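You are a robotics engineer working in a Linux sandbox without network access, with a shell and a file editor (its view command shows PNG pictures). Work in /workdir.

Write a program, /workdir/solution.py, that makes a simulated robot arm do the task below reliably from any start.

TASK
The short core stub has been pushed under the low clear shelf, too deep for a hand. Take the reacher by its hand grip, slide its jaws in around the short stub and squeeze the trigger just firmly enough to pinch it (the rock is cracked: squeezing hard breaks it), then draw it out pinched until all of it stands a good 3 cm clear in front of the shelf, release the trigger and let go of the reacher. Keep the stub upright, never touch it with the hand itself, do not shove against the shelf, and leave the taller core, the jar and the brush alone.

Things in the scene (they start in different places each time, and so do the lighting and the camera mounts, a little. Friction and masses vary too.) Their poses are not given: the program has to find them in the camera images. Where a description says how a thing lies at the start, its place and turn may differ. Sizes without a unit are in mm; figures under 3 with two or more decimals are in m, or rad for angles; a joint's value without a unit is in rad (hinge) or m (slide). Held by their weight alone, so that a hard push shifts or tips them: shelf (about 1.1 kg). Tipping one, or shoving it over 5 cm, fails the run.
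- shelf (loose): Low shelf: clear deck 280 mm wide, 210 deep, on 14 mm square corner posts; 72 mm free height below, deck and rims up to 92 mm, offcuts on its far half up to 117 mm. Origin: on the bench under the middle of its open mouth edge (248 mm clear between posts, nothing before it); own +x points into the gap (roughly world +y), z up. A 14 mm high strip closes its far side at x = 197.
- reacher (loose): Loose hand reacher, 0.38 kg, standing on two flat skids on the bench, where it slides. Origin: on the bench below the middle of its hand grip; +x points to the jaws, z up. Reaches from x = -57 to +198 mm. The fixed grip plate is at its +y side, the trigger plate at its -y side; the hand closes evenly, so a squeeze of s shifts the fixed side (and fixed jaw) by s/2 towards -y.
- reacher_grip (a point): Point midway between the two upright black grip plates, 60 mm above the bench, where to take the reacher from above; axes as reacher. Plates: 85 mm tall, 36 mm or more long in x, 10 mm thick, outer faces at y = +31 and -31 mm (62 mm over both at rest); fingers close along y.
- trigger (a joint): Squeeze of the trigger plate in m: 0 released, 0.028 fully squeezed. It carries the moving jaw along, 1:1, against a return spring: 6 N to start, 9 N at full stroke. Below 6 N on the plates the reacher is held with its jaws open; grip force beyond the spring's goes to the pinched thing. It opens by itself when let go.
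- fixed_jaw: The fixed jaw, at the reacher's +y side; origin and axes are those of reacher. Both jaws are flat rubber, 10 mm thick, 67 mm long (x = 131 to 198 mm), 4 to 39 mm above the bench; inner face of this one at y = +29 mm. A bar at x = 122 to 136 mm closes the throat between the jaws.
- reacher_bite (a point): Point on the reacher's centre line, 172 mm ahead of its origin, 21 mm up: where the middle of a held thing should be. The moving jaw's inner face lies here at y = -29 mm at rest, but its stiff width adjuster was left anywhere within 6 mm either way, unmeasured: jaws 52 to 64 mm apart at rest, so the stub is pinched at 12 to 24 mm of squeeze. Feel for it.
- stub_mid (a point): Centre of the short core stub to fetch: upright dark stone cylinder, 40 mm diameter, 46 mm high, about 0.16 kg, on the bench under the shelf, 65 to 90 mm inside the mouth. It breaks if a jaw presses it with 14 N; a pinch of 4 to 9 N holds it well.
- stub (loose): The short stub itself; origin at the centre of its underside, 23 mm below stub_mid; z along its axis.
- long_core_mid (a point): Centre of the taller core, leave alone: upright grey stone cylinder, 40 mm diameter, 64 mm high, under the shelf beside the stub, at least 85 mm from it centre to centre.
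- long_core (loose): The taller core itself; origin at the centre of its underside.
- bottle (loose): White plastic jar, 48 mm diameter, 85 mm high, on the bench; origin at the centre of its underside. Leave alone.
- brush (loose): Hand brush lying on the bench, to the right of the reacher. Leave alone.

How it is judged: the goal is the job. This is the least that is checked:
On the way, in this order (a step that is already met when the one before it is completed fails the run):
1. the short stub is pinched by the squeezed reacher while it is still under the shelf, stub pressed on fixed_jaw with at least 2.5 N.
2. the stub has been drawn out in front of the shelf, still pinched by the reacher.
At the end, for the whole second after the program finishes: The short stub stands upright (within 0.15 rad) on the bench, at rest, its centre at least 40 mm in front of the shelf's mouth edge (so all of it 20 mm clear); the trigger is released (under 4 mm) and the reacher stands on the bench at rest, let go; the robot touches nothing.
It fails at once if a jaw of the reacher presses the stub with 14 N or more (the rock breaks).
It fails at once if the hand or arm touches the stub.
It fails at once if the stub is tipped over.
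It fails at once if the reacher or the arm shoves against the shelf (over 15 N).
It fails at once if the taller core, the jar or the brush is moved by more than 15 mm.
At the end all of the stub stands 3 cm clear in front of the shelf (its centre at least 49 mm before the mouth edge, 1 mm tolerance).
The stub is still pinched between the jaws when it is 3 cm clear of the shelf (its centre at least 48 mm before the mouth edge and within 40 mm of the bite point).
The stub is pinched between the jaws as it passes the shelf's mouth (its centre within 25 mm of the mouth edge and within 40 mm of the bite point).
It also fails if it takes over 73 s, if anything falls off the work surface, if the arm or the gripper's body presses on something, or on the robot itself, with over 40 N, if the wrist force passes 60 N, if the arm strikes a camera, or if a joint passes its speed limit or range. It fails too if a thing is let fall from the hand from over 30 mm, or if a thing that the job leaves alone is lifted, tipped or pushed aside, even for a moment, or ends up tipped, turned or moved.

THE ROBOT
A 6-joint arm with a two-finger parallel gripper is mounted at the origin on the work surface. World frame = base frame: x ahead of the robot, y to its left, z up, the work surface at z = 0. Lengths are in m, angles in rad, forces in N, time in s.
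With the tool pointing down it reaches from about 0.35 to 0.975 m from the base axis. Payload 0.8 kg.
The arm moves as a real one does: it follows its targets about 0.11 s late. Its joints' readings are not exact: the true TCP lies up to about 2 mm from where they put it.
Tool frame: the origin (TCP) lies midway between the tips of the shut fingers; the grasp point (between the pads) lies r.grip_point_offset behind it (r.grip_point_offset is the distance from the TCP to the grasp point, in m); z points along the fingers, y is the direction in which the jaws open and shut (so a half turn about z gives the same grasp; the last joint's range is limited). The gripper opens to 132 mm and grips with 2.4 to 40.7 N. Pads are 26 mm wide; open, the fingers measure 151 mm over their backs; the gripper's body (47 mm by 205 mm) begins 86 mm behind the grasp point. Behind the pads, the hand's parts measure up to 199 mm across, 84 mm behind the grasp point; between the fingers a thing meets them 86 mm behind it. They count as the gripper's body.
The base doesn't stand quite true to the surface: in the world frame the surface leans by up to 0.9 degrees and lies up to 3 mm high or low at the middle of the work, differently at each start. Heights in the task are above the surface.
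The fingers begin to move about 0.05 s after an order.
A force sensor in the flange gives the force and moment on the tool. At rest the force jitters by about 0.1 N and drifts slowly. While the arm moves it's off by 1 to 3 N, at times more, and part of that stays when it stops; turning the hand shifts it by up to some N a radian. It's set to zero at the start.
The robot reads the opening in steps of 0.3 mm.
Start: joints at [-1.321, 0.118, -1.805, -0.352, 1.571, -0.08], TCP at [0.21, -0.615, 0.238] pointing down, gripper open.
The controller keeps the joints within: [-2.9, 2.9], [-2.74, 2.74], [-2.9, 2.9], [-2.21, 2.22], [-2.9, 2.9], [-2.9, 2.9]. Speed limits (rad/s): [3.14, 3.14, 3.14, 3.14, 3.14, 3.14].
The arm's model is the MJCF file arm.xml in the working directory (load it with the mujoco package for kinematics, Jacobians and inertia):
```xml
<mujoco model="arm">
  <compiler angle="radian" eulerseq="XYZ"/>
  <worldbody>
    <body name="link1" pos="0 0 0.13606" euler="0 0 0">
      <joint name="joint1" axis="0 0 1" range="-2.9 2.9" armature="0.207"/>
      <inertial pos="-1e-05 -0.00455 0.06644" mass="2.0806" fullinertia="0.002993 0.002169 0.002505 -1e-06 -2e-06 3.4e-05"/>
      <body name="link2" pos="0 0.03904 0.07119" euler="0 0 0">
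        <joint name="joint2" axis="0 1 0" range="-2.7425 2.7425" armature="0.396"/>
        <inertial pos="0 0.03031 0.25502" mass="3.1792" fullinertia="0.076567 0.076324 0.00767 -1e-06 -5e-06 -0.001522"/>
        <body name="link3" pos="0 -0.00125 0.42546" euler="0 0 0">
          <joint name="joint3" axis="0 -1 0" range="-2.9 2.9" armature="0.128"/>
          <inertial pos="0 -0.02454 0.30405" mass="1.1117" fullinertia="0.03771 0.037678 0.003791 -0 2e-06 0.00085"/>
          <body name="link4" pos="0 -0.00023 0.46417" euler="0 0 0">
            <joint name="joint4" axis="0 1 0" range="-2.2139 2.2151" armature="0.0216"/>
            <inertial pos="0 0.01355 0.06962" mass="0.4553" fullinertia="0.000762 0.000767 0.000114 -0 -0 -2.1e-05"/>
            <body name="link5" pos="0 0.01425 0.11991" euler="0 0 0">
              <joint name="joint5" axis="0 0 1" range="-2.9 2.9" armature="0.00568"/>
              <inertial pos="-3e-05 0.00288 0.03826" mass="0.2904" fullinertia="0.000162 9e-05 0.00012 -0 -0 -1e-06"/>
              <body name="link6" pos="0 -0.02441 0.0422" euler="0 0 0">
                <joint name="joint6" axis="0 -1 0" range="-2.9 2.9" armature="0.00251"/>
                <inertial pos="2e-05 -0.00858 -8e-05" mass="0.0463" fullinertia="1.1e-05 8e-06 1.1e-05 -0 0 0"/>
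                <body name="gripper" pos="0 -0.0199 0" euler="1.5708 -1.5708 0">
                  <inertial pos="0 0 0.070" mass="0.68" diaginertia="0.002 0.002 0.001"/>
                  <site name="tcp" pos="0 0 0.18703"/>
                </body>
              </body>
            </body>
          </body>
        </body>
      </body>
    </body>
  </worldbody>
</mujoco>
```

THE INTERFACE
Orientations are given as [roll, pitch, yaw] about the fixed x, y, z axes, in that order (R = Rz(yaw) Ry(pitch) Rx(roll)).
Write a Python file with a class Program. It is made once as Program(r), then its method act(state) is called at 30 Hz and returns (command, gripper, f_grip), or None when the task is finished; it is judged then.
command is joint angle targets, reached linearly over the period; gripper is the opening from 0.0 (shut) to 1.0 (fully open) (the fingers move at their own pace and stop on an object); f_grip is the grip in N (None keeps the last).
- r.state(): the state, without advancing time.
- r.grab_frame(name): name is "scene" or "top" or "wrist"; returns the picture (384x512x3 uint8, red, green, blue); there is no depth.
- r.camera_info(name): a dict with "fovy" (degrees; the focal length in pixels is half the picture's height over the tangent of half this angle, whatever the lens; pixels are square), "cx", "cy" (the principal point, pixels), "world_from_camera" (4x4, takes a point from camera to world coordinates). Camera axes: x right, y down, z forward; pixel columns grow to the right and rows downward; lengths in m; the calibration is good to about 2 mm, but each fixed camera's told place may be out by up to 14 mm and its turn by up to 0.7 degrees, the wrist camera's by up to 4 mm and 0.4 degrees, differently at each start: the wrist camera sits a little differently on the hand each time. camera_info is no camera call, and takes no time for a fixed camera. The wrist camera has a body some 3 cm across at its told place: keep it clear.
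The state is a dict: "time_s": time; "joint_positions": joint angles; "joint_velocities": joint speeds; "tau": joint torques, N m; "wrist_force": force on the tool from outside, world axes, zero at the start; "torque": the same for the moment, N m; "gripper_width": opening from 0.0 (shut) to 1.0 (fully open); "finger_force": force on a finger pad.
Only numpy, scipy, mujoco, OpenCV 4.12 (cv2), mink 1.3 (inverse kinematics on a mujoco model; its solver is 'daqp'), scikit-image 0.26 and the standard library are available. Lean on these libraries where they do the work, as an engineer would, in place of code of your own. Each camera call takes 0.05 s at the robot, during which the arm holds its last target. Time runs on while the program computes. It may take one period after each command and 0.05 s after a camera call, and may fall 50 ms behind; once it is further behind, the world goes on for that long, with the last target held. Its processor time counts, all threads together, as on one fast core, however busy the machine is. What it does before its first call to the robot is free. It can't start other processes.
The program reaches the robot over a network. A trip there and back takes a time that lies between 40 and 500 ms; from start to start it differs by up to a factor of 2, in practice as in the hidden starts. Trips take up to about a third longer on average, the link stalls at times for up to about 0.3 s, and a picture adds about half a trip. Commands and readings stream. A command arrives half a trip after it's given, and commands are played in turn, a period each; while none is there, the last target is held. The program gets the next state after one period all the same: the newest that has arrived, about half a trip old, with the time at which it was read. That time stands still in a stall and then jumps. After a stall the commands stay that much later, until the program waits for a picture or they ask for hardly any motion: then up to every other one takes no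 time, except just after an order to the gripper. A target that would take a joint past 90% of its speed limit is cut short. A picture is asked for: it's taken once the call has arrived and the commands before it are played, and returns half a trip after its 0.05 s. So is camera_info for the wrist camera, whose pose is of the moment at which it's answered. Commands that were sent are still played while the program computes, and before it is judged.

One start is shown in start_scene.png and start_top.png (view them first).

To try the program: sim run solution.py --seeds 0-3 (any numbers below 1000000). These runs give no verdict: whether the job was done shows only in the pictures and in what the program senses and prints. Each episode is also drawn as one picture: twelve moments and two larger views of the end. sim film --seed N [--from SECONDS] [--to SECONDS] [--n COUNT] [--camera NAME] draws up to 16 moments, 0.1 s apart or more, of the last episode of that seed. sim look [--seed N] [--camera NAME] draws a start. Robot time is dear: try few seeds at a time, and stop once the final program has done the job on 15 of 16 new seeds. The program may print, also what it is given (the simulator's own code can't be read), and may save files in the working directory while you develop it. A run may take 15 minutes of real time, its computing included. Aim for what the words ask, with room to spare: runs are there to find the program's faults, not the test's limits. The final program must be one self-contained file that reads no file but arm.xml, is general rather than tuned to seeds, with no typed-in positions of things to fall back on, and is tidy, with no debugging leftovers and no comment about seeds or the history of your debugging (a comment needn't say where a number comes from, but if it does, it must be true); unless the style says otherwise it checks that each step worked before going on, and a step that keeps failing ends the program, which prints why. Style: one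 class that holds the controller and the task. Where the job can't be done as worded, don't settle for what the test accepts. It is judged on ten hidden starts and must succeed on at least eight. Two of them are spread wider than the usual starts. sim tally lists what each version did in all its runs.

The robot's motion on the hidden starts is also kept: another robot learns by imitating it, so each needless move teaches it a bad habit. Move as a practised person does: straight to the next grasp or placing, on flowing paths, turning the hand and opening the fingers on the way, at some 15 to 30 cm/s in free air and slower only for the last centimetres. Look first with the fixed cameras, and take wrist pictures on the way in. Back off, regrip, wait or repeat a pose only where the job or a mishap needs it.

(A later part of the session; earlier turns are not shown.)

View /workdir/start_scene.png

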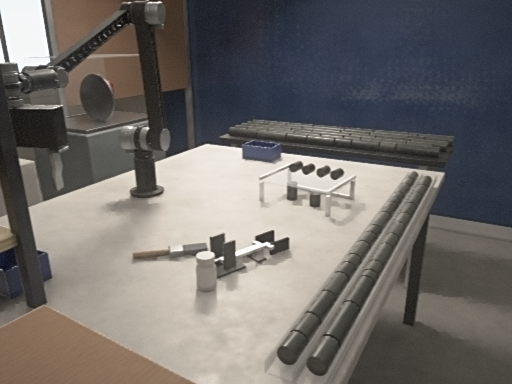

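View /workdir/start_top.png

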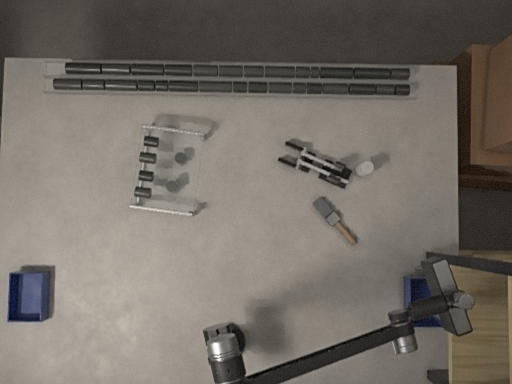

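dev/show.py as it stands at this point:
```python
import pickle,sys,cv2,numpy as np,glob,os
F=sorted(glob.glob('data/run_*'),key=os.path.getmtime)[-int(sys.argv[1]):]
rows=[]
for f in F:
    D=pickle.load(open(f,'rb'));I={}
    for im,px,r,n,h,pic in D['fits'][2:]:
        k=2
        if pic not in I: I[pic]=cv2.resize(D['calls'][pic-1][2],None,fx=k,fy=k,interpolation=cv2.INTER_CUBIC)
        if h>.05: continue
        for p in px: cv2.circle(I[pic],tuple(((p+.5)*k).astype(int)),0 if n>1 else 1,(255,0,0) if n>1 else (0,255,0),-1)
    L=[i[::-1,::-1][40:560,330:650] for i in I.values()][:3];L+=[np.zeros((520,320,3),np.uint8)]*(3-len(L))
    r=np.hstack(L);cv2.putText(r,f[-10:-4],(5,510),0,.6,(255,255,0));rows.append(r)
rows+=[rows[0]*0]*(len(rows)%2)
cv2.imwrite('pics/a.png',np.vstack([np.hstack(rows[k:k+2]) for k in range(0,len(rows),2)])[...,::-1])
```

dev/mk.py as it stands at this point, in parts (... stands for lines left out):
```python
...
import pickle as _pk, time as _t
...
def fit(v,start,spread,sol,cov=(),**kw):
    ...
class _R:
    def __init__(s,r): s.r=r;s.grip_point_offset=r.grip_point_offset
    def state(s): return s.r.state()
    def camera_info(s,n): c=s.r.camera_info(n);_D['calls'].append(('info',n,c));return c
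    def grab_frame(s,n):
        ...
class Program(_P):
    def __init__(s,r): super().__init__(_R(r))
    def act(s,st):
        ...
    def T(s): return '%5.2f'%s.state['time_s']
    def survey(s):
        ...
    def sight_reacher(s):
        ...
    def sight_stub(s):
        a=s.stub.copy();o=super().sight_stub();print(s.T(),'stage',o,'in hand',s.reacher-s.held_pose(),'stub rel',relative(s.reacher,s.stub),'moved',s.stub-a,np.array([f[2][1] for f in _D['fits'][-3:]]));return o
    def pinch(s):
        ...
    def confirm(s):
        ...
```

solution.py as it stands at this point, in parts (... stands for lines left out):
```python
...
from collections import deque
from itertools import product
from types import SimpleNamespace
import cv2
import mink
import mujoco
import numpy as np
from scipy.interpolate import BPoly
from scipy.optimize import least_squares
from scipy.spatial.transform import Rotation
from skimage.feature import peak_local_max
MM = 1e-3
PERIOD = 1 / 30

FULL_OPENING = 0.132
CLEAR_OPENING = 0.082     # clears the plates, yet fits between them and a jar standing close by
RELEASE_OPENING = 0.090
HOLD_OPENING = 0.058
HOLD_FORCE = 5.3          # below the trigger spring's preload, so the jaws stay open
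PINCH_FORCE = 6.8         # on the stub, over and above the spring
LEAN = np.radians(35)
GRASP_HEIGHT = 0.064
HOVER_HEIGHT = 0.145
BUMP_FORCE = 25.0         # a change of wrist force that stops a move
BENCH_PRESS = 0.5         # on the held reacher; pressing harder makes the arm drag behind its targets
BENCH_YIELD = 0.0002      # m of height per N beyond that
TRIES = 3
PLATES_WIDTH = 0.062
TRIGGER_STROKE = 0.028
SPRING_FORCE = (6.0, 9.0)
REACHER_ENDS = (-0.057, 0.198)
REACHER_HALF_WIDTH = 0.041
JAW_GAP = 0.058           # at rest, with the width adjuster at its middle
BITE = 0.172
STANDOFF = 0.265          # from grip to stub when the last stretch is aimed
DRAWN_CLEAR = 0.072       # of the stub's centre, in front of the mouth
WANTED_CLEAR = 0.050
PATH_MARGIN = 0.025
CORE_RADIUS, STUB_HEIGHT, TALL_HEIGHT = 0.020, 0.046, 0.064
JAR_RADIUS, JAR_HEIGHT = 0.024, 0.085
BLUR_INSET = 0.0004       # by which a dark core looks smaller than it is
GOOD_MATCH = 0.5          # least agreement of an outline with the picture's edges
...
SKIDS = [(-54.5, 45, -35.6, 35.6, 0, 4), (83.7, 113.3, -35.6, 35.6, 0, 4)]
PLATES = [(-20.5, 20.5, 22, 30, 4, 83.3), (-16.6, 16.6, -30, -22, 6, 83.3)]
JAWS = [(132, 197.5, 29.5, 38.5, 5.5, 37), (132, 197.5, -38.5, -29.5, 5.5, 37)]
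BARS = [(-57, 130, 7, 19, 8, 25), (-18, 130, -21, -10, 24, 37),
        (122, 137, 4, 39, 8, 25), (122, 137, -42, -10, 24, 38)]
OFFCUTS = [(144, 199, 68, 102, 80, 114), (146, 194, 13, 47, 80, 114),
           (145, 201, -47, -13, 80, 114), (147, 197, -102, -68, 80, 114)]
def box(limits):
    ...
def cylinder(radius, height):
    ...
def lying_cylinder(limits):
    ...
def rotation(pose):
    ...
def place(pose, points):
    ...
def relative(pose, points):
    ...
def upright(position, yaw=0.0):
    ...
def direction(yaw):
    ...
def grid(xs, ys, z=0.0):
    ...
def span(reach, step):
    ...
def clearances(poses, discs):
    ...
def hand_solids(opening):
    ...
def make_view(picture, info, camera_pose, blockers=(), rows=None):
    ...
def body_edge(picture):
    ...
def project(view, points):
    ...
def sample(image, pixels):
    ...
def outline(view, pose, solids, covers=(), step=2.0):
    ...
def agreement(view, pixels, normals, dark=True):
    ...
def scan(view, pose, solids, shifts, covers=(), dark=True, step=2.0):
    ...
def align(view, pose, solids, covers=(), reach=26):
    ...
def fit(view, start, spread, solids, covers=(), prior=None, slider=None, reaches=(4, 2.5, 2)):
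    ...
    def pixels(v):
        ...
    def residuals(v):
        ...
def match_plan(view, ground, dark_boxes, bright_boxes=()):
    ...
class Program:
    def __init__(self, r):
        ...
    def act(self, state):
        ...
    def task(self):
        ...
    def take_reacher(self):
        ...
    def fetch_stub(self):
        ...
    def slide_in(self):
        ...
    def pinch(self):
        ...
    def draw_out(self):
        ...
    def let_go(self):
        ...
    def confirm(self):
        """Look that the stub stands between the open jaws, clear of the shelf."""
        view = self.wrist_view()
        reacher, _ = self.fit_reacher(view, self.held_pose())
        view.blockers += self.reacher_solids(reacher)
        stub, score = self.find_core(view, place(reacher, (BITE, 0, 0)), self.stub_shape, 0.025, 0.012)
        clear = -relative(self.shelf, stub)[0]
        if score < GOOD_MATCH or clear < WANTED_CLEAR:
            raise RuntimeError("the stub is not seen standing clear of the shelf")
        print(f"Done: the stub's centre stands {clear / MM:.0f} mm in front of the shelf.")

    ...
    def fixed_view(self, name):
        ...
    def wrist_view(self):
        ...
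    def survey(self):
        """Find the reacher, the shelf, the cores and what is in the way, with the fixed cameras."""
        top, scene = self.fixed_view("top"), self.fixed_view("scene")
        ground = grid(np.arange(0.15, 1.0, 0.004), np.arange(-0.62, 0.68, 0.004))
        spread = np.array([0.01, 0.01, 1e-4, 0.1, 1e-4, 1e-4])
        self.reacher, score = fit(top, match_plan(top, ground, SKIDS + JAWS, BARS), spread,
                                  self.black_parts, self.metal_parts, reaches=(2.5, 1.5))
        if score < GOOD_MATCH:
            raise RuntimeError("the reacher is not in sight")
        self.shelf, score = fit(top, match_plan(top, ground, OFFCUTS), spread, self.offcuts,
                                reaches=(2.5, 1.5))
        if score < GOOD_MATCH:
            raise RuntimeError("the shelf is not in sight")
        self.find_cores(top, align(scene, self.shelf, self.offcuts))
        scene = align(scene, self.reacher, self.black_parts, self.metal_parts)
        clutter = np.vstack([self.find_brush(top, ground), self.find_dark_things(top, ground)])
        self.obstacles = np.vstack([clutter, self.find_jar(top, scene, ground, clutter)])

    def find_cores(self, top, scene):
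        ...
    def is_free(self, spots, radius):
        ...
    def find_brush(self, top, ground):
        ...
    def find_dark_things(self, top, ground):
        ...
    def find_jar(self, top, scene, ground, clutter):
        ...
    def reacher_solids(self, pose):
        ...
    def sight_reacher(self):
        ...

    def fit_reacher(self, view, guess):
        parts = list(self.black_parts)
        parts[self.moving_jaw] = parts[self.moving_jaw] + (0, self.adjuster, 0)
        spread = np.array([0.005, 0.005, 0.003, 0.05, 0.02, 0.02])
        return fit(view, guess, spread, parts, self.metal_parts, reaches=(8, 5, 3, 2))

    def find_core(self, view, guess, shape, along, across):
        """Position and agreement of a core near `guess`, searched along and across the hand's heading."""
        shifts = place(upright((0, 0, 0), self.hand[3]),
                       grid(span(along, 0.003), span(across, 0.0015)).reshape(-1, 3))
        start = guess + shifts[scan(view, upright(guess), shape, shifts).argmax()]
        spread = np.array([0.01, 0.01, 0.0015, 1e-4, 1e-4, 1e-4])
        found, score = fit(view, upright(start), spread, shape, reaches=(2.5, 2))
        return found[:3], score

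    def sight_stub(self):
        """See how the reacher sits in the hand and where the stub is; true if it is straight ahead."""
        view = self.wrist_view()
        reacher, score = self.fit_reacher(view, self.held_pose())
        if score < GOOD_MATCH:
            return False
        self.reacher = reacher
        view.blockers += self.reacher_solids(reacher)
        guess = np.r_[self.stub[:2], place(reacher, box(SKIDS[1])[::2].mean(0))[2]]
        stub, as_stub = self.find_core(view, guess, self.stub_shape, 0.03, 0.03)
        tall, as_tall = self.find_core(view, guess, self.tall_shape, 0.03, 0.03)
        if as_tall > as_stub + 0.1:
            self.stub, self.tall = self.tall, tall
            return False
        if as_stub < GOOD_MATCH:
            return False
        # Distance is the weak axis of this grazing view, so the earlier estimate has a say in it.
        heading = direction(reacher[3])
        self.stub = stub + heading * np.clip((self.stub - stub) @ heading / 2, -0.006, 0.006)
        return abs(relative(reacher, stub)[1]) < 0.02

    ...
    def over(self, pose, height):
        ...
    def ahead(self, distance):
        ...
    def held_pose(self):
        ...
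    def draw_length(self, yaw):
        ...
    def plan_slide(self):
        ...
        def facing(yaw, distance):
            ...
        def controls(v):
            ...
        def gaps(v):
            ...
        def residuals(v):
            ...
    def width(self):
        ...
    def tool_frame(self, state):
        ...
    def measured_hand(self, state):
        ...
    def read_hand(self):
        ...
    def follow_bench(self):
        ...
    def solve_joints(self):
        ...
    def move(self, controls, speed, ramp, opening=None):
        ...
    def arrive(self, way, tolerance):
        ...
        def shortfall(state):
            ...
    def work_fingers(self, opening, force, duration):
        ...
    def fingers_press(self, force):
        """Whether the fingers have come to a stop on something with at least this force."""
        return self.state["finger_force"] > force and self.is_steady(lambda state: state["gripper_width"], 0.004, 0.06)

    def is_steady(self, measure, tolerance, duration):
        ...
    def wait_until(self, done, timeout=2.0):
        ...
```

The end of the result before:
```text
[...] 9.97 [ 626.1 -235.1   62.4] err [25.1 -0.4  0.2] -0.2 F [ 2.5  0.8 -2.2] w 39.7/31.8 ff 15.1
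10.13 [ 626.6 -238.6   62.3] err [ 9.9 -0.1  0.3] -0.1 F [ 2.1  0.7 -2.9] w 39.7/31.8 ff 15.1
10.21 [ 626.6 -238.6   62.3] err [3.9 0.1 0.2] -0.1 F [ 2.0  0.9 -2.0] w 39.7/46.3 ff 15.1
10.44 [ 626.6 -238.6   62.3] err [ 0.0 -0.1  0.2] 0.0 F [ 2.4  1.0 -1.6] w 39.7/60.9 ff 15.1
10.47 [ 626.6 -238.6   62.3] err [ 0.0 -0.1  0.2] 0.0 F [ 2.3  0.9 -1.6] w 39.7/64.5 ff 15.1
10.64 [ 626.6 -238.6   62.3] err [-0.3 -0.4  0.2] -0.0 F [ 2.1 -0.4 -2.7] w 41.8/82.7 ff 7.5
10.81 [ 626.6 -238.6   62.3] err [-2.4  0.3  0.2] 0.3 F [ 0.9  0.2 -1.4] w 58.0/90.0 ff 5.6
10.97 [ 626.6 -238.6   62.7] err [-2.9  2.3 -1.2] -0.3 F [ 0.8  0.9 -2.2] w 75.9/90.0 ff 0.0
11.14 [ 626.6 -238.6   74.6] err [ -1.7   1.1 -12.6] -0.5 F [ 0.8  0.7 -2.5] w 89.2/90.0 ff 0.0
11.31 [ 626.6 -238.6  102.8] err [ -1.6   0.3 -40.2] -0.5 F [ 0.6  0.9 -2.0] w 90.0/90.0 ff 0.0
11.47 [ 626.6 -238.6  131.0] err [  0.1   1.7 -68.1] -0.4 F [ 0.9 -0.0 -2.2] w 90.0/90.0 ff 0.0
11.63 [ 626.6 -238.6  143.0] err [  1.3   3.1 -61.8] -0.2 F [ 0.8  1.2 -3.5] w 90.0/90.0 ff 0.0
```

```bash
cd /workdir; python - <<'E'
s=open('solution.py').read()
def rep(a,b):
    global s
    assert a in s,a
    s=s.replace(a,b)
rep('''        if score < GOOD_MATCH:
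            self.reacher[:2] = start[:2]
            return False
        error = found[:3] - self.reacher[:3]
        self.shelf[:3] += error
        self.stub, self.tall = self.stub + error, self.tall + error
        self.obstacles[:, :2] += error[:2]
        self.reacher, self.adjuster = found[:6], np.clip(found[6], -0.006, 0.006)
        return True
''','''        if score < GOOD_MATCH:
            found = start
        error = found[:3] - self.reacher[:3]
        self.shelf[:3] += error
        self.stub, self.tall = self.stub + error, self.tall + error
        self.obstacles[:, :2] += error[:2]
        self.reacher, self.adjuster = found[:6], np.clip(found[6], -0.006, 0.006)
        return score >= GOOD_MATCH
''')
rep('''        return self.state["finger_force"] > force and self.is_steady(lambda state: state["gripper_width"], 0.004, 0.06)
''','''        still = self.is_steady(lambda state: state["gripper_width"] * FULL_OPENING, 0.0005, 0.06)
        return still and self.state["finger_force"] > force
''')
open('solution.py','w').write(s)
E
python dev/mk.py; cp dev/inst.py dev/fault.py; cat >> dev/fault.py <<'E'
_Q=Program
class Program(_Q):
    n=0;m=0
    def survey(s):
        super().survey();s.stub,s.tall=s.tall,s.stub
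    def sight_reacher(s):
        o=super().sight_reacher();s.m+=1;return o and s.m>1
    def slide_in(s):
        s.n+=1;k=s.stub.copy()
        if s.n==1: s.stub=k-.055*direction(s.hand[3])
        yield from super().slide_in();s.stub=k
E
sim run dev/fault.py --seeds 3,60
```

```text
seed 3: ran (20.56 s, 0.68 s of it while the program computed)
  peaks (forces smoothed over 0.04 s; joint_speed as a share of its limit): {'wrist_N': 6.13, 'joint_speed': 0.2}
  printed:
    survey R [ 0.5875 -0.2648  1.5304] S [0.5547 0.0659 1.5875] stub [ 0.088 -0.057] jar [ 0.658 -0.4    0.024]
     3.58 hover True [ 0.0014  0.0141 -0.001  -0.0167 -0.0049 -0.0103] adj 0.0017 sc 0.81
     4.98 hover True [-0.0016 -0.0002  0.0004  0.002   0.001  -0.0009] adj 0.0019 sc 0.85
     7.83 stage False in hand [-0.0004 -0.0013 -0.0004 -0.0025 -0.0025 -0.0074] stub rel [ 0.2831 -0.1031 -0.0015] moved [0.1016 0.0227 0.    ] [0.8472 0.7187 0.9183]
     9.00 stage True in hand [-0.0006 -0.0012 -0.0005 -0.0012 -0.0041 -0.0057] stub rel [ 0.2642 -0.0054 -0.0015] moved [0.0024 0.0013 0.0009] [0.7868 0.8996 0.5987]
    10.95 pinch False squeeze 0.0280 exp 0.0161 ff 14.5
    13.56 stage True in hand [-0.0004 -0.0011 -0.0004 -0.0001 -0.0029 -0.0101] stub rel [ 0.2675  0.0012 -0.0012] moved [-0.0018  0.0001 -0.0003] [0.8071 0.9132 0.6756]
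    15.88 pinch True squeeze 0.0168 exp 0.0161 ff 13.7
    Done: the stub's centre stands 76 mm in front of the shelf.
    19.15 final stub in reacher [ 0.1683  0.0012 -0.0007] sc 0.82 0.96 reacher [-0.0015 -0.0013  0.0011 -0.0017 -0.0036 -0.0073]
    data/run_218005418.pkl
seed 60: ran (19.37 s, 0.45 s of it while the program computed)
  peaks (forces smoothed over 0.04 s; joint_speed as a share of its limit): {'wrist_N': 5.18, 'joint_speed': 0.21}
  printed:
    survey R [ 0.623  -0.3163  1.4413] S [ 0.5692 -0.0063  1.7725] stub [ 0.079 -0.051] jar [ 0.734 -0.236  0.024]
     3.52 hover True [-0.0189  0.0024 -0.0031  0.0015 -0.0008  0.0002] adj -0.0037 sc 0.92
     4.93 hover True [-0.0022 -0.0004  0.001   0.0032  0.0024  0.0023] adj -0.0035 sc 0.90
     7.79 stage True in hand [-0.0035 -0.0003 -0.0005 -0.0106  0.0024  0.007 ] stub rel [ 0.2647 -0.0002  0.0001] moved [-0.0003  0.0009 -0.0002] [0.9025 0.8412 0.9081]
     9.68 pinch False squeeze 0.0282 exp 0.0215 ff 15.0
    12.39 stage True in hand [-0.0034 -0.0002 -0.0002 -0.0054  0.0018  0.0047] stub rel [ 0.266  -0.0015 -0.0001] moved [-0.0002  0.0001 -0.0001] [0.9071 0.9039 0.922 ]
    14.69 pinch True squeeze 0.0224 exp 0.0215 ff 14.3
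    Done: the stub's centre stands 73 mm in front of the shelf.
    17.98 final stub in reacher [ 0.1716 -0.0038 -0.    ] sc 0.92 0.64 reacher [-0.0053 -0.0009  0.0013  0.0074  0.0016  0.0054]
    data/run_218003145.pkl
seed 3 drawn, picture: /workdir/pics/film_16_3.png
seed 60 drawn, picture: /workdir/pics/film_16_60.png
2 run
```

```bash
cd /workdir; python - <<'E'
s=open('solution.py').read()
def rep(a,b):
    global s
    assert a in s,a
    s=s.replace(a,b)
rep("np.radians(35)","np.radians(38)")
rep('''        stub, as_stub = self.find_core(view, guess, self.stub_shape, 0.03, 0.03)
        tall, as_tall = self.find_core(view, guess, self.tall_shape, 0.03, 0.03)
        if as_tall > as_stub + 0.1:
            self.stub, self.tall = self.tall, tall
            return False
        if as_stub < GOOD_MATCH:
            return False
''','''        stub, score = self.find_core(view, guess, 0.03, 0.03)
        if score < GOOD_MATCH:
            return False
        if self.is_taller(view, stub):
            self.stub, self.tall = self.tall, stub
            return False
''')
rep('''    def find_core(self, view, guess, shape, along, across):
        """Position and agreement of a core near `guess`, searched along and across the hand's heading."""''','''    def find_core(self, view, guess, along, across):
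        """Position and agreement of the stub's shape near `guess`, along and across the hand's heading."""''')
rep("scan(view, upright(guess), shape, shifts)","scan(view, upright(guess), self.stub_shape, shifts)")
rep("fit(view, upright(start), spread, shape, reaches","fit(view, upright(start), spread, self.stub_shape, reaches")
rep("self.find_core(view, place(reacher, (BITE, 0, 0)), self.stub_shape, 0.025, 0.012)","self.find_core(view, place(reacher, (BITE, 0, 0)), 0.025, 0.012)")
rep('''    def sight_stub(self):''','''    def is_taller(self, view, position):
        """Whether the core at `position` carries on where the stub's top edge would be."""
        points, normals, _ = outline(view, upright(position), self.stub_shape, step=1.0)
        top = normals[:, 1] > 0.8     # the wrist picture is upside down
        return top.sum() >= 12 and agreement(view, project(view, points[top] + position)[None], normals[top])[0] < 0.35

    def sight_stub(self):''')
open('solution.py','w').write(s)
s=open('dev/mk.py').read()
s=s.replace("[-3:]]));return o","[-2:]]));return o\n    def is_taller(s,v,p):\n        pts,n,_=outline(v,upright(p),s.stub_shape,step=1.);t=n[:,1]>.8;print('   top edge',t.sum(),agreement(v,project(v,pts[t]+p)[None],n[t]) if t.any() else None);return super().is_taller(v,p)")
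open('dev/mk.py','w').write(s)
E
python dev/mk.py; cp dev/inst.py dev/fault.py; cat >> dev/fault.py <<'E'
_Q=Program
class Program(_Q):
    def survey(s):
        super().survey();s.stub,s.tall=s.tall,s.stub
E
sim run dev/fault.py --seeds 60,22;  python dev/show.py 2
```

View /workdir/pics/a.png

```text
seed 60: ran (14.87 s, 0.39 s of it while the program computed)
  peaks (forces smoothed over 0.04 s; joint_speed as a share of its limit): {'wrist_N': 7.55, 'joint_speed': 0.2}
  printed:
    survey R [ 0.623  -0.3163  1.4413] S [ 0.5692 -0.0063  1.7725] stub [ 0.079 -0.051] jar [ 0.734 -0.236  0.024]
     3.54 hover True [-0.0192  0.0023 -0.0027  0.0018 -0.0018  0.0009] adj -0.0038 sc 0.91
       top edge 26 [0.0228]
     6.47 stage False in hand [-0.0036  0.0004 -0.0004 -0.001   0.0025  0.0066] stub rel [ 0.2518 -0.1016  0.0003] moved [ 0.0988  0.011  -0.    ] [0.9054 0.6644]
       top edge 26 [0.9472]
     7.67 stage True in hand [-0.0035  0.0015 -0.0004  0.0083  0.0002  0.0014] stub rel [ 0.2635 -0.0103 -0.0008] moved [0.0031 0.0014 0.0002] [0.8502 0.9425]
     9.93 pinch True squeeze 0.0221 exp 0.0218 ff 14.3
    Done: the stub's centre stands 73 mm in front of the shelf.
    13.45 final stub in reacher [ 0.1707 -0.0024 -0.0005] sc 0.92 0.97 reacher [-0.0054  0.0021  0.0022  0.0035  0.0007  0.006 ]
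    data/run_218075399.pkl
seed 22: ran (14.4 s, 0.21 s of it while the program computed)
  peaks (forces smoothed over 0.04 s; joint_speed as a share of its limit): {'wrist_N': 4.83, 'joint_speed': 0.22}
  printed:
    survey R [ 0.553  -0.2626  1.2607] S [0.5471 0.1263 1.5961] stub [0.079 0.051] jar [ 0.638 -0.296  0.024]
     3.31 hover True [ 0.0035  0.0042 -0.0012  0.0041  0.0068  0.005 ] adj -0.0048 sc 0.82
       top edge 26 [0.0861]
     6.63 stage False in hand [-0.0023  0.0042 -0.0014  0.0094  0.0074  0.01  ] stub rel [0.2597 0.0935 0.002 ] moved [-0.1021  0.0034  0.    ] [0.8267 0.5594]
       top edge 26 [0.9409]
     7.72 stage True in hand [-0.0021  0.0013 -0.0007  0.0067 -0.0015  0.0133] stub rel [ 0.2633  0.0056 -0.0022] moved [-0.0071 -0.0019 -0.0023] [0.754 0.896]
     9.95 pinch True squeeze 0.0232 exp 0.0228 ff 14.8
    Done: the stub's centre stands 74 mm in front of the shelf.
    13.06 final stub in reacher [ 0.1708 -0.0027 -0.0007] sc 0.81 0.97 reacher [-0.0013  0.0052  0.0013  0.0151  0.0038  0.0142]
    data/run_218072906.pkl
seed 22 drawn, picture: /workdir/pics/film_18_22.png
seed 60 drawn, picture: /workdir/pics/film_18_60.png
2 run
```

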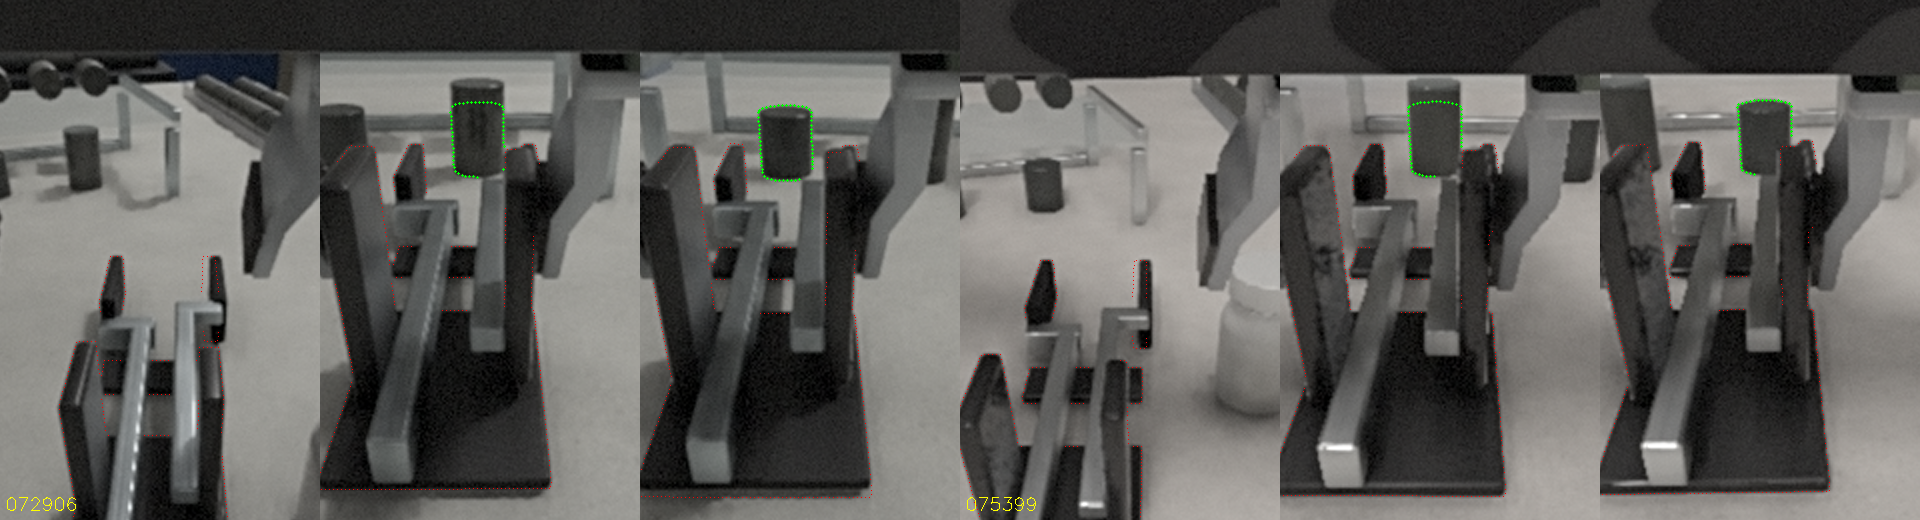

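```bash
cd /workdir; python - <<'E'
s=open('solution.py').read()
def rep(a,b):
    global s
    assert a in s,a
    s=s.replace(a,b)
rep('''        if score < GOOD_MATCH:
            return False
        if self.is_taller(view, stub):
            self.stub, self.tall = self.tall, stub
            return False
''','''        if score > 0.7 * GOOD_MATCH and self.is_taller(view, stub):
            self.stub, self.tall = self.tall, stub
            return False
        if score < GOOD_MATCH:
            return False
''')
rep('''        return top.sum() >= 12 and agreement(view, project(view, points[top] + position)[None], normals[top])[0] < 0.35
''','''        if top.sum() < 12:
            return False
        return agreement(view, project(view, points[top] + position)[None], normals[top])[0] < 0.35
''')
rep("self.stub, self.tall = self.stub + error","self.stub, self.tall = self.stub + error")
open('solution.py','w').write(s)
E
awk 'length>115' solution.py; sed -n '/^class Program/,/--- seeing/p' solution.py; sim run solution.py --seeds 1001-1008
```

```text
class Program:
    def __init__(self, r):
        self.r = r
        self.model = mujoco.MjModel.from_xml_path("arm.xml")
        self.arm = mink.Configuration(self.model)
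        self.reading = mink.Configuration(self.model)
        self.tcp_task = mink.FrameTask("tcp", "site", position_cost=1.0, orientation_cost=0.5)
        self.limits = [mink.ConfigurationLimit(self.model)]
        self.black_parts = [box(part) for part in SKIDS + PLATES + JAWS]
        self.moving_jaw = len(self.black_parts) - 1
        self.metal_parts = [box(part) for part in BARS]
        self.offcuts = [lying_cylinder(part) for part in OFFCUTS]
        self.stub_shape, self.tall_shape = (
            [cylinder(CORE_RADIUS - BLUR_INSET, height - 2 * BLUR_INSET) + (0, 0, BLUR_INSET)]
            for height in (STUB_HEIGHT, TALL_HEIGHT))
        self.opening, self.force = FULL_OPENING, HOLD_FORCE
        self.state = None
        self.past = deque(maxlen=40)
        self.unloaded = None      # the vertical force reading without the reacher, while it is held
        self.script = self.task()

    def act(self, state):
        self.state = state
        self.past.append(state)
        try:
            next(self.script)
            if self.unloaded is not None:
                self.follow_bench()
            self.solve_joints()
        except StopIteration:
            return None
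        except RuntimeError as reason:
            print(f"Stopped: {reason}")
            return None
        return self.arm.q.copy(), self.opening / FULL_OPENING, self.force

    # ------------------------------------------------------------ the task

    def task(self):
        self.survey()
        self.read_hand()
        yield from self.take_reacher()
        yield from self.fetch_stub()
        yield from self.let_go()
        self.confirm()

    def take_reacher(self):
        # A post stands close beside the wrist camera at the start: the hand sets off away from it.
        departure = [self.hand + (0, 0.16, 0, 0, 0)]
        for _ in range(TRIES):
            yield from self.move([*departure, self.over(self.reacher, HOVER_HEIGHT)], 0.29, 0.6, CLEAR_OPENING)
            departure = []
            if not self.sight_reacher():
                continue
            above, grasp = (self.over(self.reacher, z) for z in (HOVER_HEIGHT - 0.02, GRASP_HEIGHT))
            yield from self.move([above, above, grasp], 0.16, 0.4)
            self.opening = HOLD_OPENING
            yield from self.wait_until(lambda: self.fingers_press(HOLD_FORCE / 2))
            if abs(self.width() - PLATES_WIDTH) < 0.004:
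                self.rest_width = self.width()
                self.grip_height = self.slide_height = self.hand[2]
                self.unloaded = np.median([state["wrist_force"][2] for state in list(self.past)[-12:]])
                return
            yield from self.let_go()
        raise RuntimeError("could not take the reacher by its grip")

    def fetch_stub(self):
        for _ in range(TRIES):
            yield from self.move(self.plan_slide(), 0.18, 0.45)
            if not self.sight_stub():
                continue
            yield from self.slide_in()
            if (yield from self.pinch()) and (yield from self.draw_out()):
                return
            yield from self.work_fingers(self.rest_width, self.force, 0.4)
            yield from self.work_fingers(HOLD_OPENING, HOLD_FORCE, 0.3)
            back = STANDOFF - (self.stub - self.hand[:3]) @ direction(self.hand[3])
            yield from self.move([self.ahead(-max(back, 0))], 0.12, 0.4)
        yield from self.let_go()
        raise RuntimeError("could not find, pinch and draw out the stub")

    def slide_in(self):
        """Line the open jaws up with the stub while still short of it, then pass them round it."""
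        between_jaws = relative(self.held_pose(), place(self.reacher, (BITE, self.adjuster / 2, 0)))
        end = self.hand.copy()
        end[:2] = place(upright(self.stub, self.hand[3]), -between_jaws)[:2]
        along = np.r_[direction(self.hand[3]), 0, 0]
        start = end - along * ((end - self.hand) @ along)
        yield from self.move([start, start, start, start, end], 0.09, 0.35)
        yield from self.arrive(along, 0.005)

    def pinch(self):
        """Squeeze until the stub stops the trigger; true if it stopped where it should."""
        squeeze = JAW_GAP - self.adjuster - 2 * CORE_RADIUS
        force = np.interp(squeeze, (0, TRIGGER_STROKE), SPRING_FORCE) + PINCH_FORCE
        yield from self.work_fingers(self.rest_width - TRIGGER_STROKE - 0.002, force, 0.8)
        yield from self.wait_until(lambda: self.fingers_press(force - 1))
        found = self.rest_width - self.width()
        return 0.009 < found < min(squeeze + 0.006, TRIGGER_STROKE - 0.002)

    def draw_out(self):
        """Pull the pinched stub clear of the mouth; true if the trigger has not closed further."""
        pinched = self.width()
        yield from self.move([self.ahead(-self.draw_length(self.hand[3]))], 0.13, 0.45)
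        yield from self.arrive(-np.r_[direction(self.hand[3]), 0, 0], 0.006)
        return self.width() > pinched - 0.002

    def let_go(self):
        self.unloaded = None
        yield from self.work_fingers(RELEASE_OPENING, self.force, 0.55)
        yield from self.wait_until(lambda: self.width() > PLATES_WIDTH + 0.008)
        if self.width() < PLATES_WIDTH + 0.004:
            raise RuntimeError("the fingers did not open")
        self.force = HOLD_FORCE
        yield from self.move([self.hand + (0, 0, HOVER_HEIGHT - GRASP_HEIGHT, 0, 0)], 0.18, 0.35)

    def confirm(self):
        """Look that the stub stands between the open jaws, clear of the shelf."""
        view = self.wrist_view()
        reacher, _ = self.fit_reacher(view, self.held_pose())
        view.blockers += self.reacher_solids(reacher)
        stub, score = self.find_core(view, place(reacher, (BITE, 0, 0)), 0.025, 0.012)
        clear = -relative(self.shelf, stub)[0]
        if score < GOOD_MATCH or clear < WANTED_CLEAR:
            raise RuntimeError("the stub is not seen standing clear of the shelf")
        print(f"Done: the stub's centre stands {clear / MM:.0f} mm in front of the shelf.")

    # ------------------------------------------------------------ seeing
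seed 1001: ran (13.19 s, 0.13 s of it while the program computed)
  peaks (forces smoothed over 0.04 s; joint_speed as a share of its limit): {'wrist_N': 5.7, 'joint_speed': 0.26}
  printed:
    Done: the stub's centre stands 73 mm in front of the shelf.
seed 1002: ran (13.74 s, 0.17 s of it while the program computed)
  peaks (forces smoothed over 0.04 s; joint_speed as a share of its limit): {'wrist_N': 4.95, 'joint_speed': 0.22}
  printed:
    Done: the stub's centre stands 69 mm in front of the shelf.
seed 1003: ran (13.67 s, 0.21 s of it while the program computed)
  peaks (forces smoothed over 0.04 s; joint_speed as a share of its limit): {'wrist_N': 6.0, 'joint_speed': 0.16}
  printed:
    Done: the stub's centre stands 73 mm in front of the shelf.
seed 1004: ran (12.65 s, 0.17 s of it while the program computed)
  peaks (forces smoothed over 0.04 s; joint_speed as a share of its limit): {'wrist_N': 3.99, 'joint_speed': 0.18}
  printed:
    Done: the stub's centre stands 76 mm in front of the shelf.
seed 1005: ran (13.52 s, 0.2 s of it while the program computed)
  peaks (forces smoothed over 0.04 s; joint_speed as a share of its limit): {'wrist_N': 5.09, 'joint_speed': 0.21}
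  printed:
    Done: the stub's centre stands 74 mm in front of the shelf.
seed 1006: ran (12.74 s, 0.18 s of it while the program computed)
  peaks (forces smoothed over 0.04 s; joint_speed as a share of its limit): {'wrist_N': 7.21, 'joint_speed': 0.21}
  printed:
    Done: the stub's centre stands 81 mm in front of the shelf.
seed 1007: ran (14.19 s, 0.22 s of it while the program computed)
  peaks (forces smoothed over 0.04 s; joint_speed as a share of its limit): {'wrist_N': 4.89, 'joint_speed': 0.19}
  printed:
    Done: the stub's centre stands 72 mm in front of the shelf.
seed 1008: ran (13.57 s, 0.14 s of it while the program computed)
  peaks (forces smoothed over 0.04 s; joint_speed as a share of its limit): {'wrist_N': 4.36, 'joint_speed': 0.19}
  printed:
    Done: the stub's centre stands 74 mm in front of the shelf.
seed 1001 drawn, picture: /workdir/pics/film_26_1001.png
seed 1002 drawn, picture: /workdir/pics/film_26_1002.png
seed 1003 drawn, picture: /workdir/pics/film_26_1003.png
seed 1004 drawn, picture: /workdir/pics/film_26_1004.png
seed 1005 drawn, picture: /workdir/pics/film_26_1005.png
seed 1006 drawn, picture: /workdir/pics/film_26_1006.png
seed 1007 drawn, picture: /workdir/pics/film_26_1007.png
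seed 1008 drawn, picture: /workdir/pics/film_26_1008.png
8 run
```

View /workdir/pics/film_26_1006.png

```bash
cd /workdir; sim run solution.py --seeds 1009-1016 | grep -v drawn; sim tally; python - <<'E'
import cv2,glob,numpy as np
F=sorted(glob.glob('pics/film_*_10[01][0-9].png'),key=lambda f:f[-8:]);print(len(F))
I=[cv2.imread(f) for f in F]
A=[np.hstack([i[800:1070,190:430],i[760:1030,660:1060]]) for i in I]
for a,f in zip(A,F): cv2.putText(a,f[-8:-4],(245,20),0,.6,(0,255,255),2)
A+=[A[0]*0]*2
cv2.imwrite('pics/a.png',np.vstack([np.hstack(A[k:k+3]) for k in range(0,18,3)]))
E
```

View /workdir/pics/a.png

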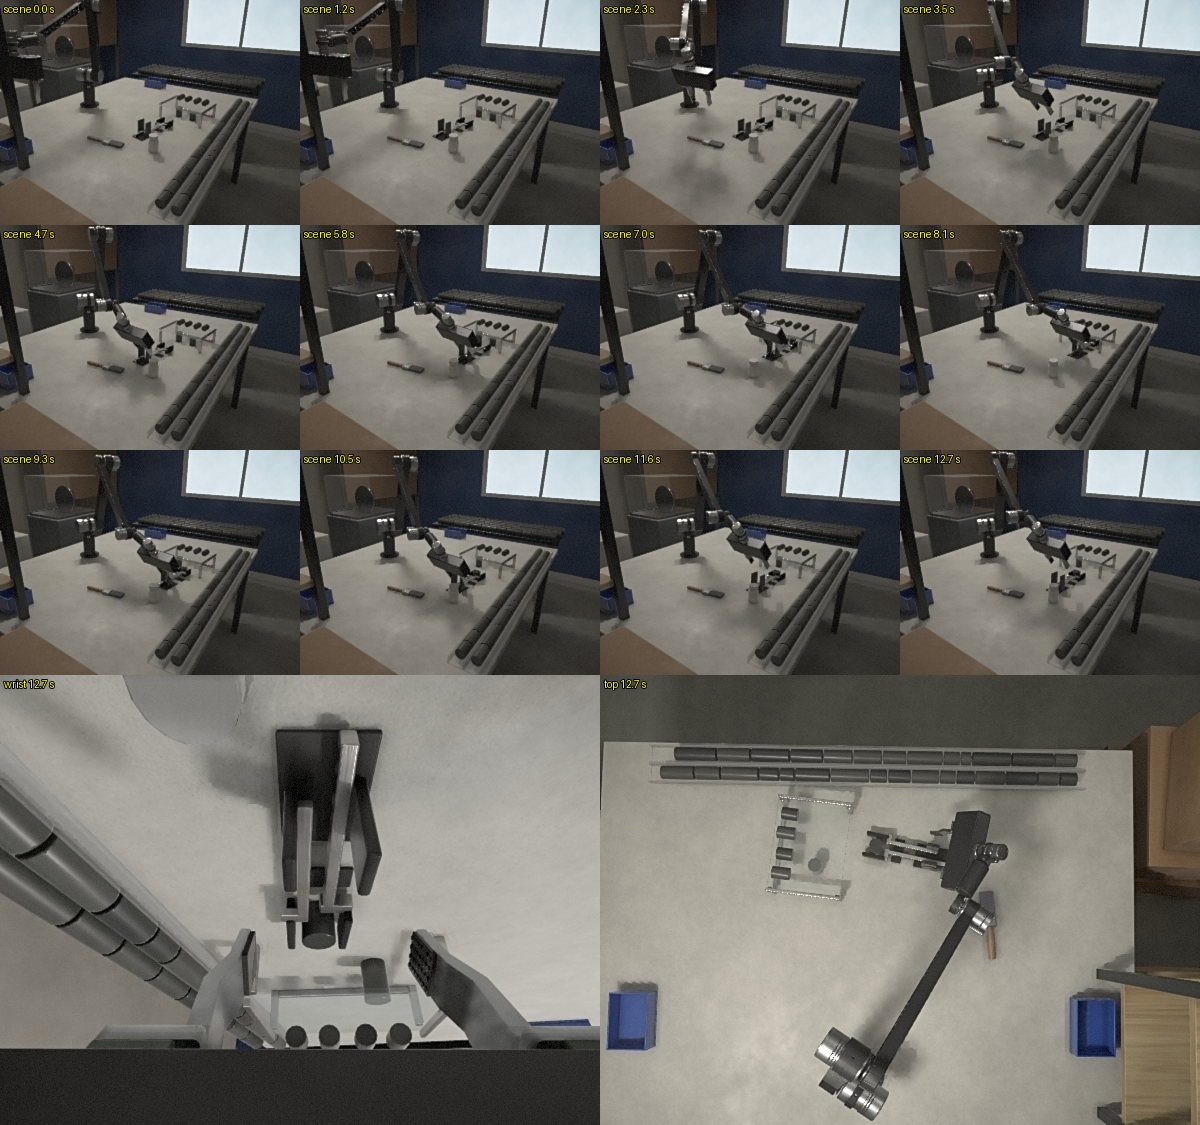

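```text
seed 1009: ran (13.38 s, 0.12 s of it while the program computed)
  peaks (forces smoothed over 0.04 s; joint_speed as a share of its limit): {'wrist_N': 5.53, 'joint_speed': 0.17}
  printed:
    Done: the stub's centre stands 78 mm in front of the shelf.
seed 1010: ran (13.77 s, 0.26 s of it while the program computed)
  peaks (forces smoothed over 0.04 s; joint_speed as a share of its limit): {'wrist_N': 5.16, 'joint_speed': 0.18}
  printed:
    Done: the stub's centre stands 74 mm in front of the shelf.
seed 1011: ran (13.6 s, 0.17 s of it while the program computed)
  peaks (forces smoothed over 0.04 s; joint_speed as a share of its limit): {'wrist_N': 3.83, 'joint_speed': 0.25}
  printed:
    Done: the stub's centre stands 76 mm in front of the shelf.
seed 1012: ran (12.98 s, 0.32 s of it while the program computed)
  peaks (forces smoothed over 0.04 s; joint_speed as a share of its limit): {'wrist_N': 4.08, 'joint_speed': 0.18}
  printed:
    Done: the stub's centre stands 70 mm in front of the shelf.
seed 1013: ran (13.44 s, 0.2 s of it while the program computed)
  peaks (forces smoothed over 0.04 s; joint_speed as a share of its limit): {'wrist_N': 8.28, 'joint_speed': 0.18}
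  printed:
    Done: the stub's centre stands 79 mm in front of the shelf.
seed 1014: ran (13.77 s, 0.07 s of it while the program computed)
  peaks (forces smoothed over 0.04 s; joint_speed as a share of its limit): {'wrist_N': 4.91, 'joint_speed': 0.18}
  printed:
    Done: the stub's centre stands 70 mm in front of the shelf.
seed 1015: ran (13.57 s, 0.17 s of it while the program computed)
  peaks (forces smoothed over 0.04 s; joint_speed as a share of its limit): {'wrist_N': 6.15, 'joint_speed': 0.35}
  printed:
    Done: the stub's centre stands 77 mm in front of the shelf.
seed 1016: ran (14.05 s, 0.15 s of it while the program computed)
  peaks (forces smoothed over 0.04 s; joint_speed as a share of its limit): {'wrist_N': 5.97, 'joint_speed': 0.18}
  printed:
    Done: the stub's centre stands 75 mm in front of the shelf.
8 run
version 1, dev/probe.py: 1 runs, on seeds 0; peak wrist force 1 N, highest fall 0 mm, largest shift of a thing to be left alone 0 mm
version 2, dev/survey.py: 1 runs, on seeds 0; peak wrist force 2 N, highest fall 0 mm, largest shift of a thing to be left alone 0 mm
version 3, dev/trial.py: 1 runs, on seeds 0; peak wrist force 10 N, highest fall 0 mm, largest shift of a thing to be left alone 0 mm
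version 4, dev/inst.py: 3 runs, on seeds 1,19,22; peak wrist force 7 N, highest fall 0 mm, largest shift of a thing to be left alone 0 mm
version 5, dev/inst.py: 6 runs, on seeds 10,32,45-46,53,60; peak wrist force 13 N, highest fall 0 mm, largest shift of a thing to be left alone 0 mm
version 6, dev/inst.py: 2 runs, on seeds 0,60; peak wrist force 7 N, highest fall 0 mm, largest shift of a thing to be left alone 0 mm
version 7, dev/fault.py: 2 runs, on seeds 3,60; peak wrist force 6 N, highest fall 0 mm, largest shift of a thing to be left alone 162 mm
version 8, dev/fault.py: 2 runs, on seeds 22,60; peak wrist force 8 N, highest fall 0 mm, largest shift of a thing to be left alone 0 mm
version 9, solution.py as it stands: 16 runs, on seeds 1001-1016; peak wrist force 8 N, highest fall 0 mm, largest shift of a thing to be left alone 0 mm
16
```

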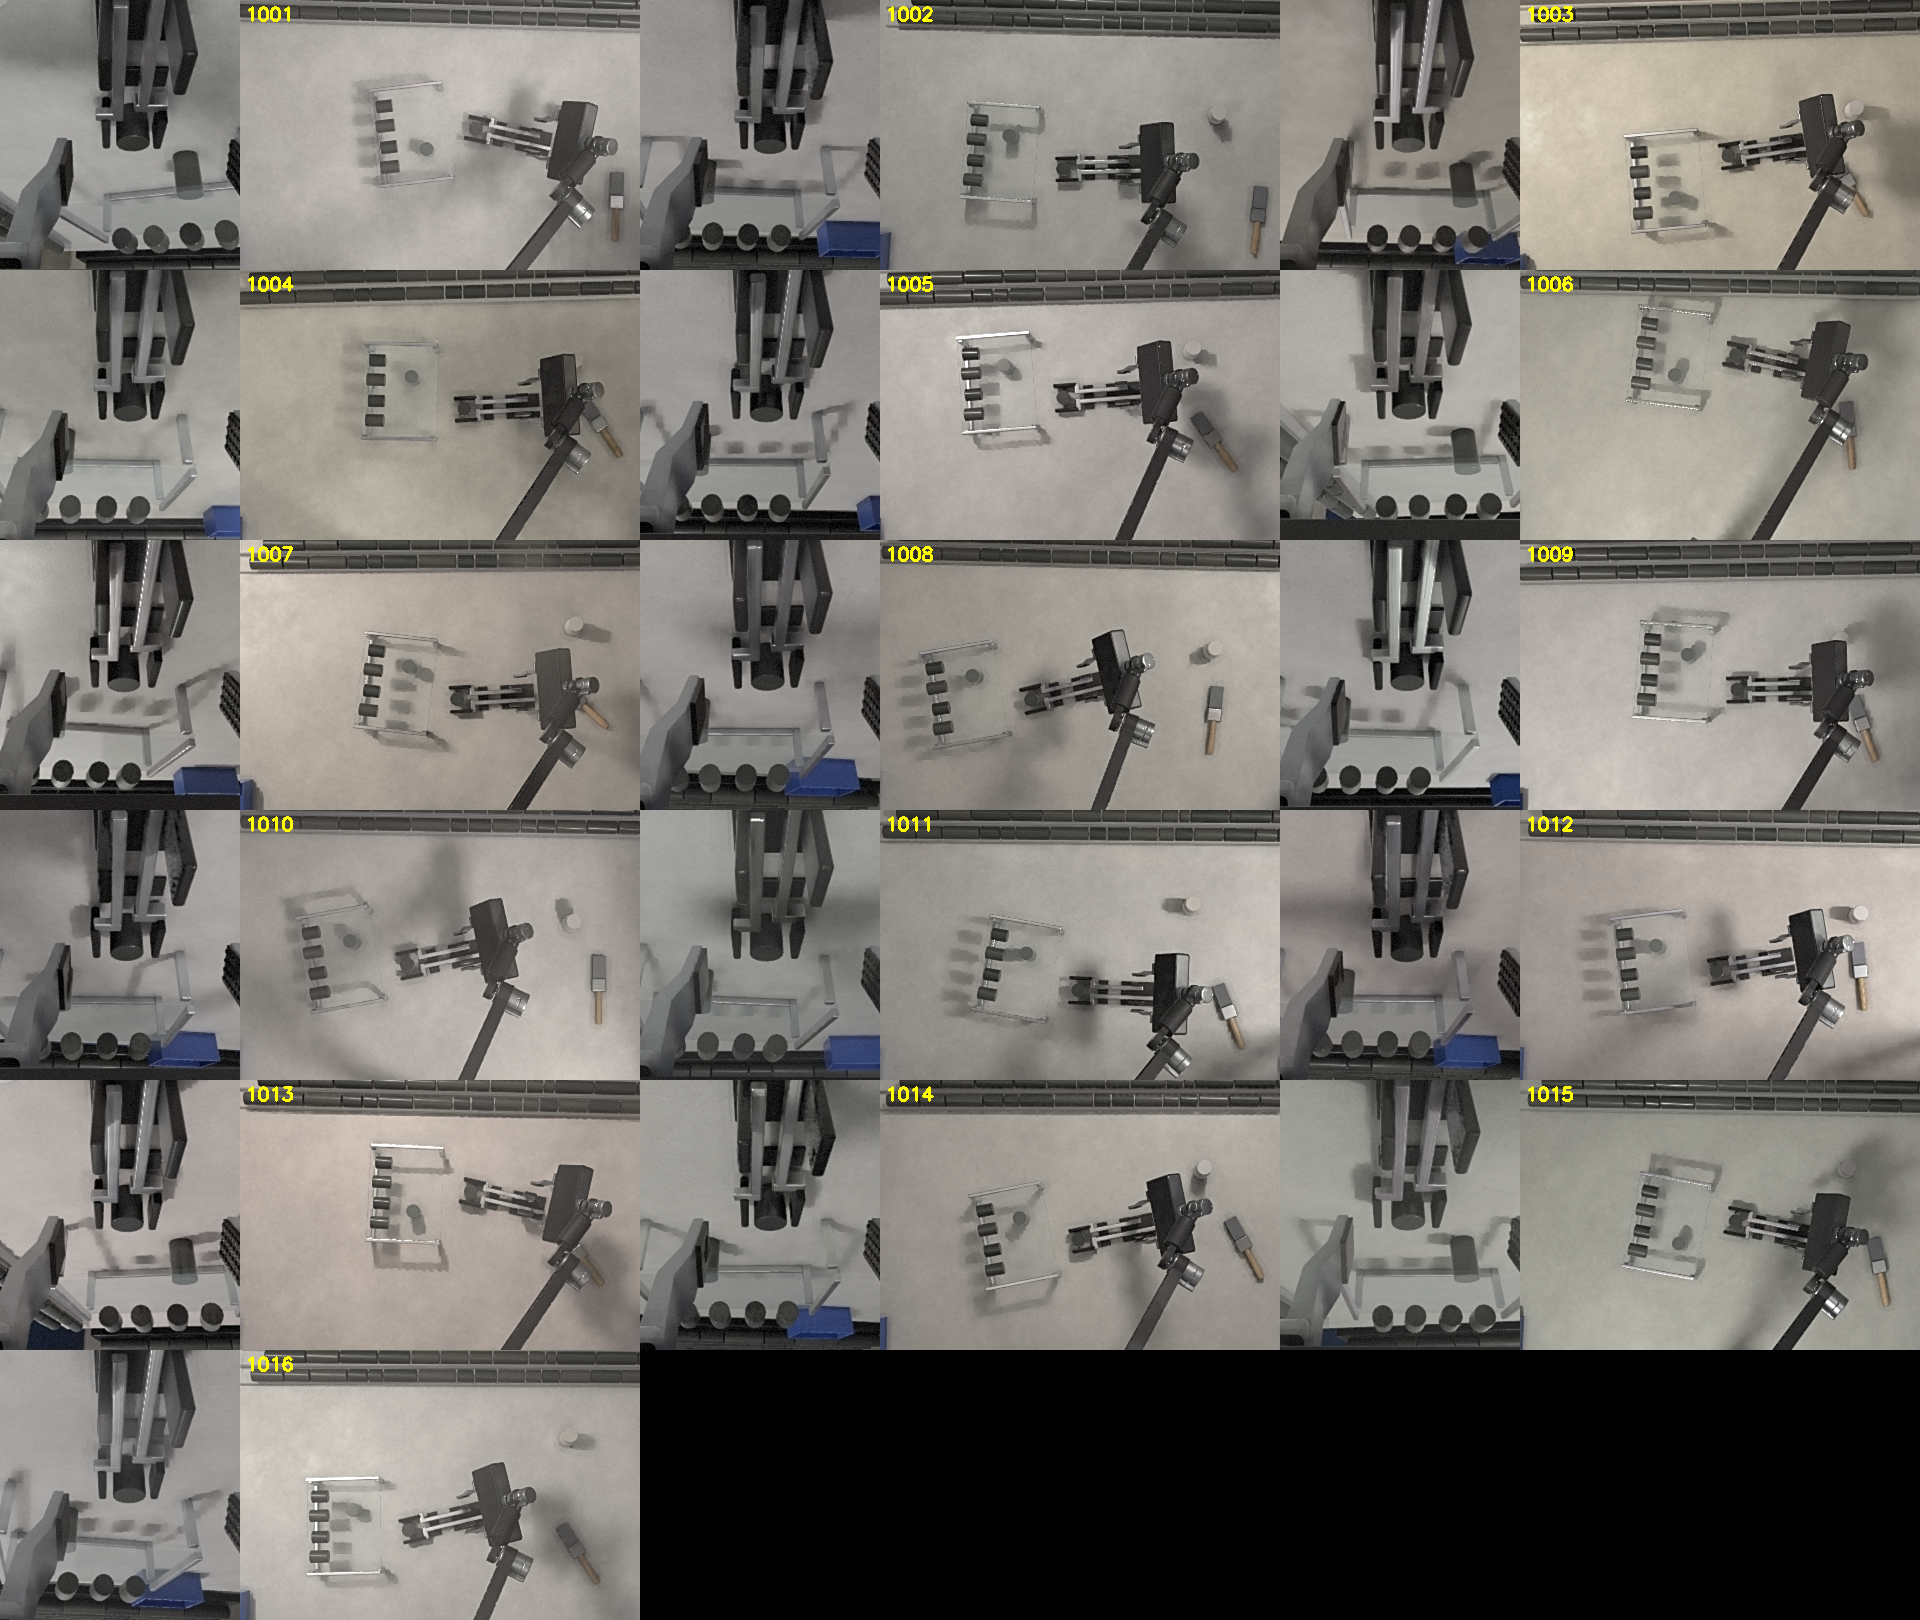

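```bash
cd /workdir; grep -nE "print|open\(|seed|pickle|^class|#" solution.py; wc -l solution.py; sim tally | tail -1
```

```text
27:CLEAR_OPENING = 0.082     # clears the plates, yet fits between them and a jar standing close by
30:HOLD_FORCE = 5.3          # below the trigger spring's preload, so the jaws stay open
31:PINCH_FORCE = 6.8         # on the stub, over and above the spring
35:BUMP_FORCE = 25.0         # a change of wrist force that stops a move
36:BENCH_PRESS = 0.5         # on the held reacher; pressing harder makes the arm drag behind its targets
37:BENCH_YIELD = 0.0002      # m of height per N beyond that
45:JAW_GAP = 0.058           # at rest, with the width adjuster at its middle
47:STANDOFF = 0.265          # from grip to stub when the last stretch is aimed
48:DRAWN_CLEAR = 0.072       # of the stub's centre, in front of the mouth
54:BLUR_INSET = 0.0004       # by which a dark core looks smaller than it is
55:GOOD_MATCH = 0.5          # least agreement of an outline with the picture's edges
57:# Boxes (x0, x1, y0, y1, z0, z1) in mm in the thing's own frame, sized as they look in pictures:
58:# the rubber parts' rounded edges make them look a little smaller than they are.
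68:# ---------------------------------------------------------------- geometry
115:    """Gap between the reacher's footprint at each (x, y, yaw) and each disc (x, y, radius)."""
134:# ---------------------------------------------------------------- pictures
278:class Program:
296:        self.unloaded = None      # the vertical force reading without the reacher, while it is held
310:            print(f"Stopped: {reason}")
314:    # ------------------------------------------------------------ the task
325:        # A post stands close beside the wrist camera at the start: the hand sets off away from it.
403:        print(f"Done: the stub's centre stands {clear / MM:.0f} mm in front of the shelf.")
405:    # ------------------------------------------------------------ seeing
549:        top = normals[:, 1] > 0.8     # the wrist picture is upside down
569:        # Distance is the weak axis of this grazing view, so the earlier estimate has a say in it.
574:    # ------------------------------------------------------------ planning
629:    # ------------------------------------------------------------ control
722 solution.py
version 9, solution.py as it stands: 16 runs, on seeds 1001-1016; peak wrist force 8 N, highest fall 0 mm, largest shift of a thing to be left alone 0 mm
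```

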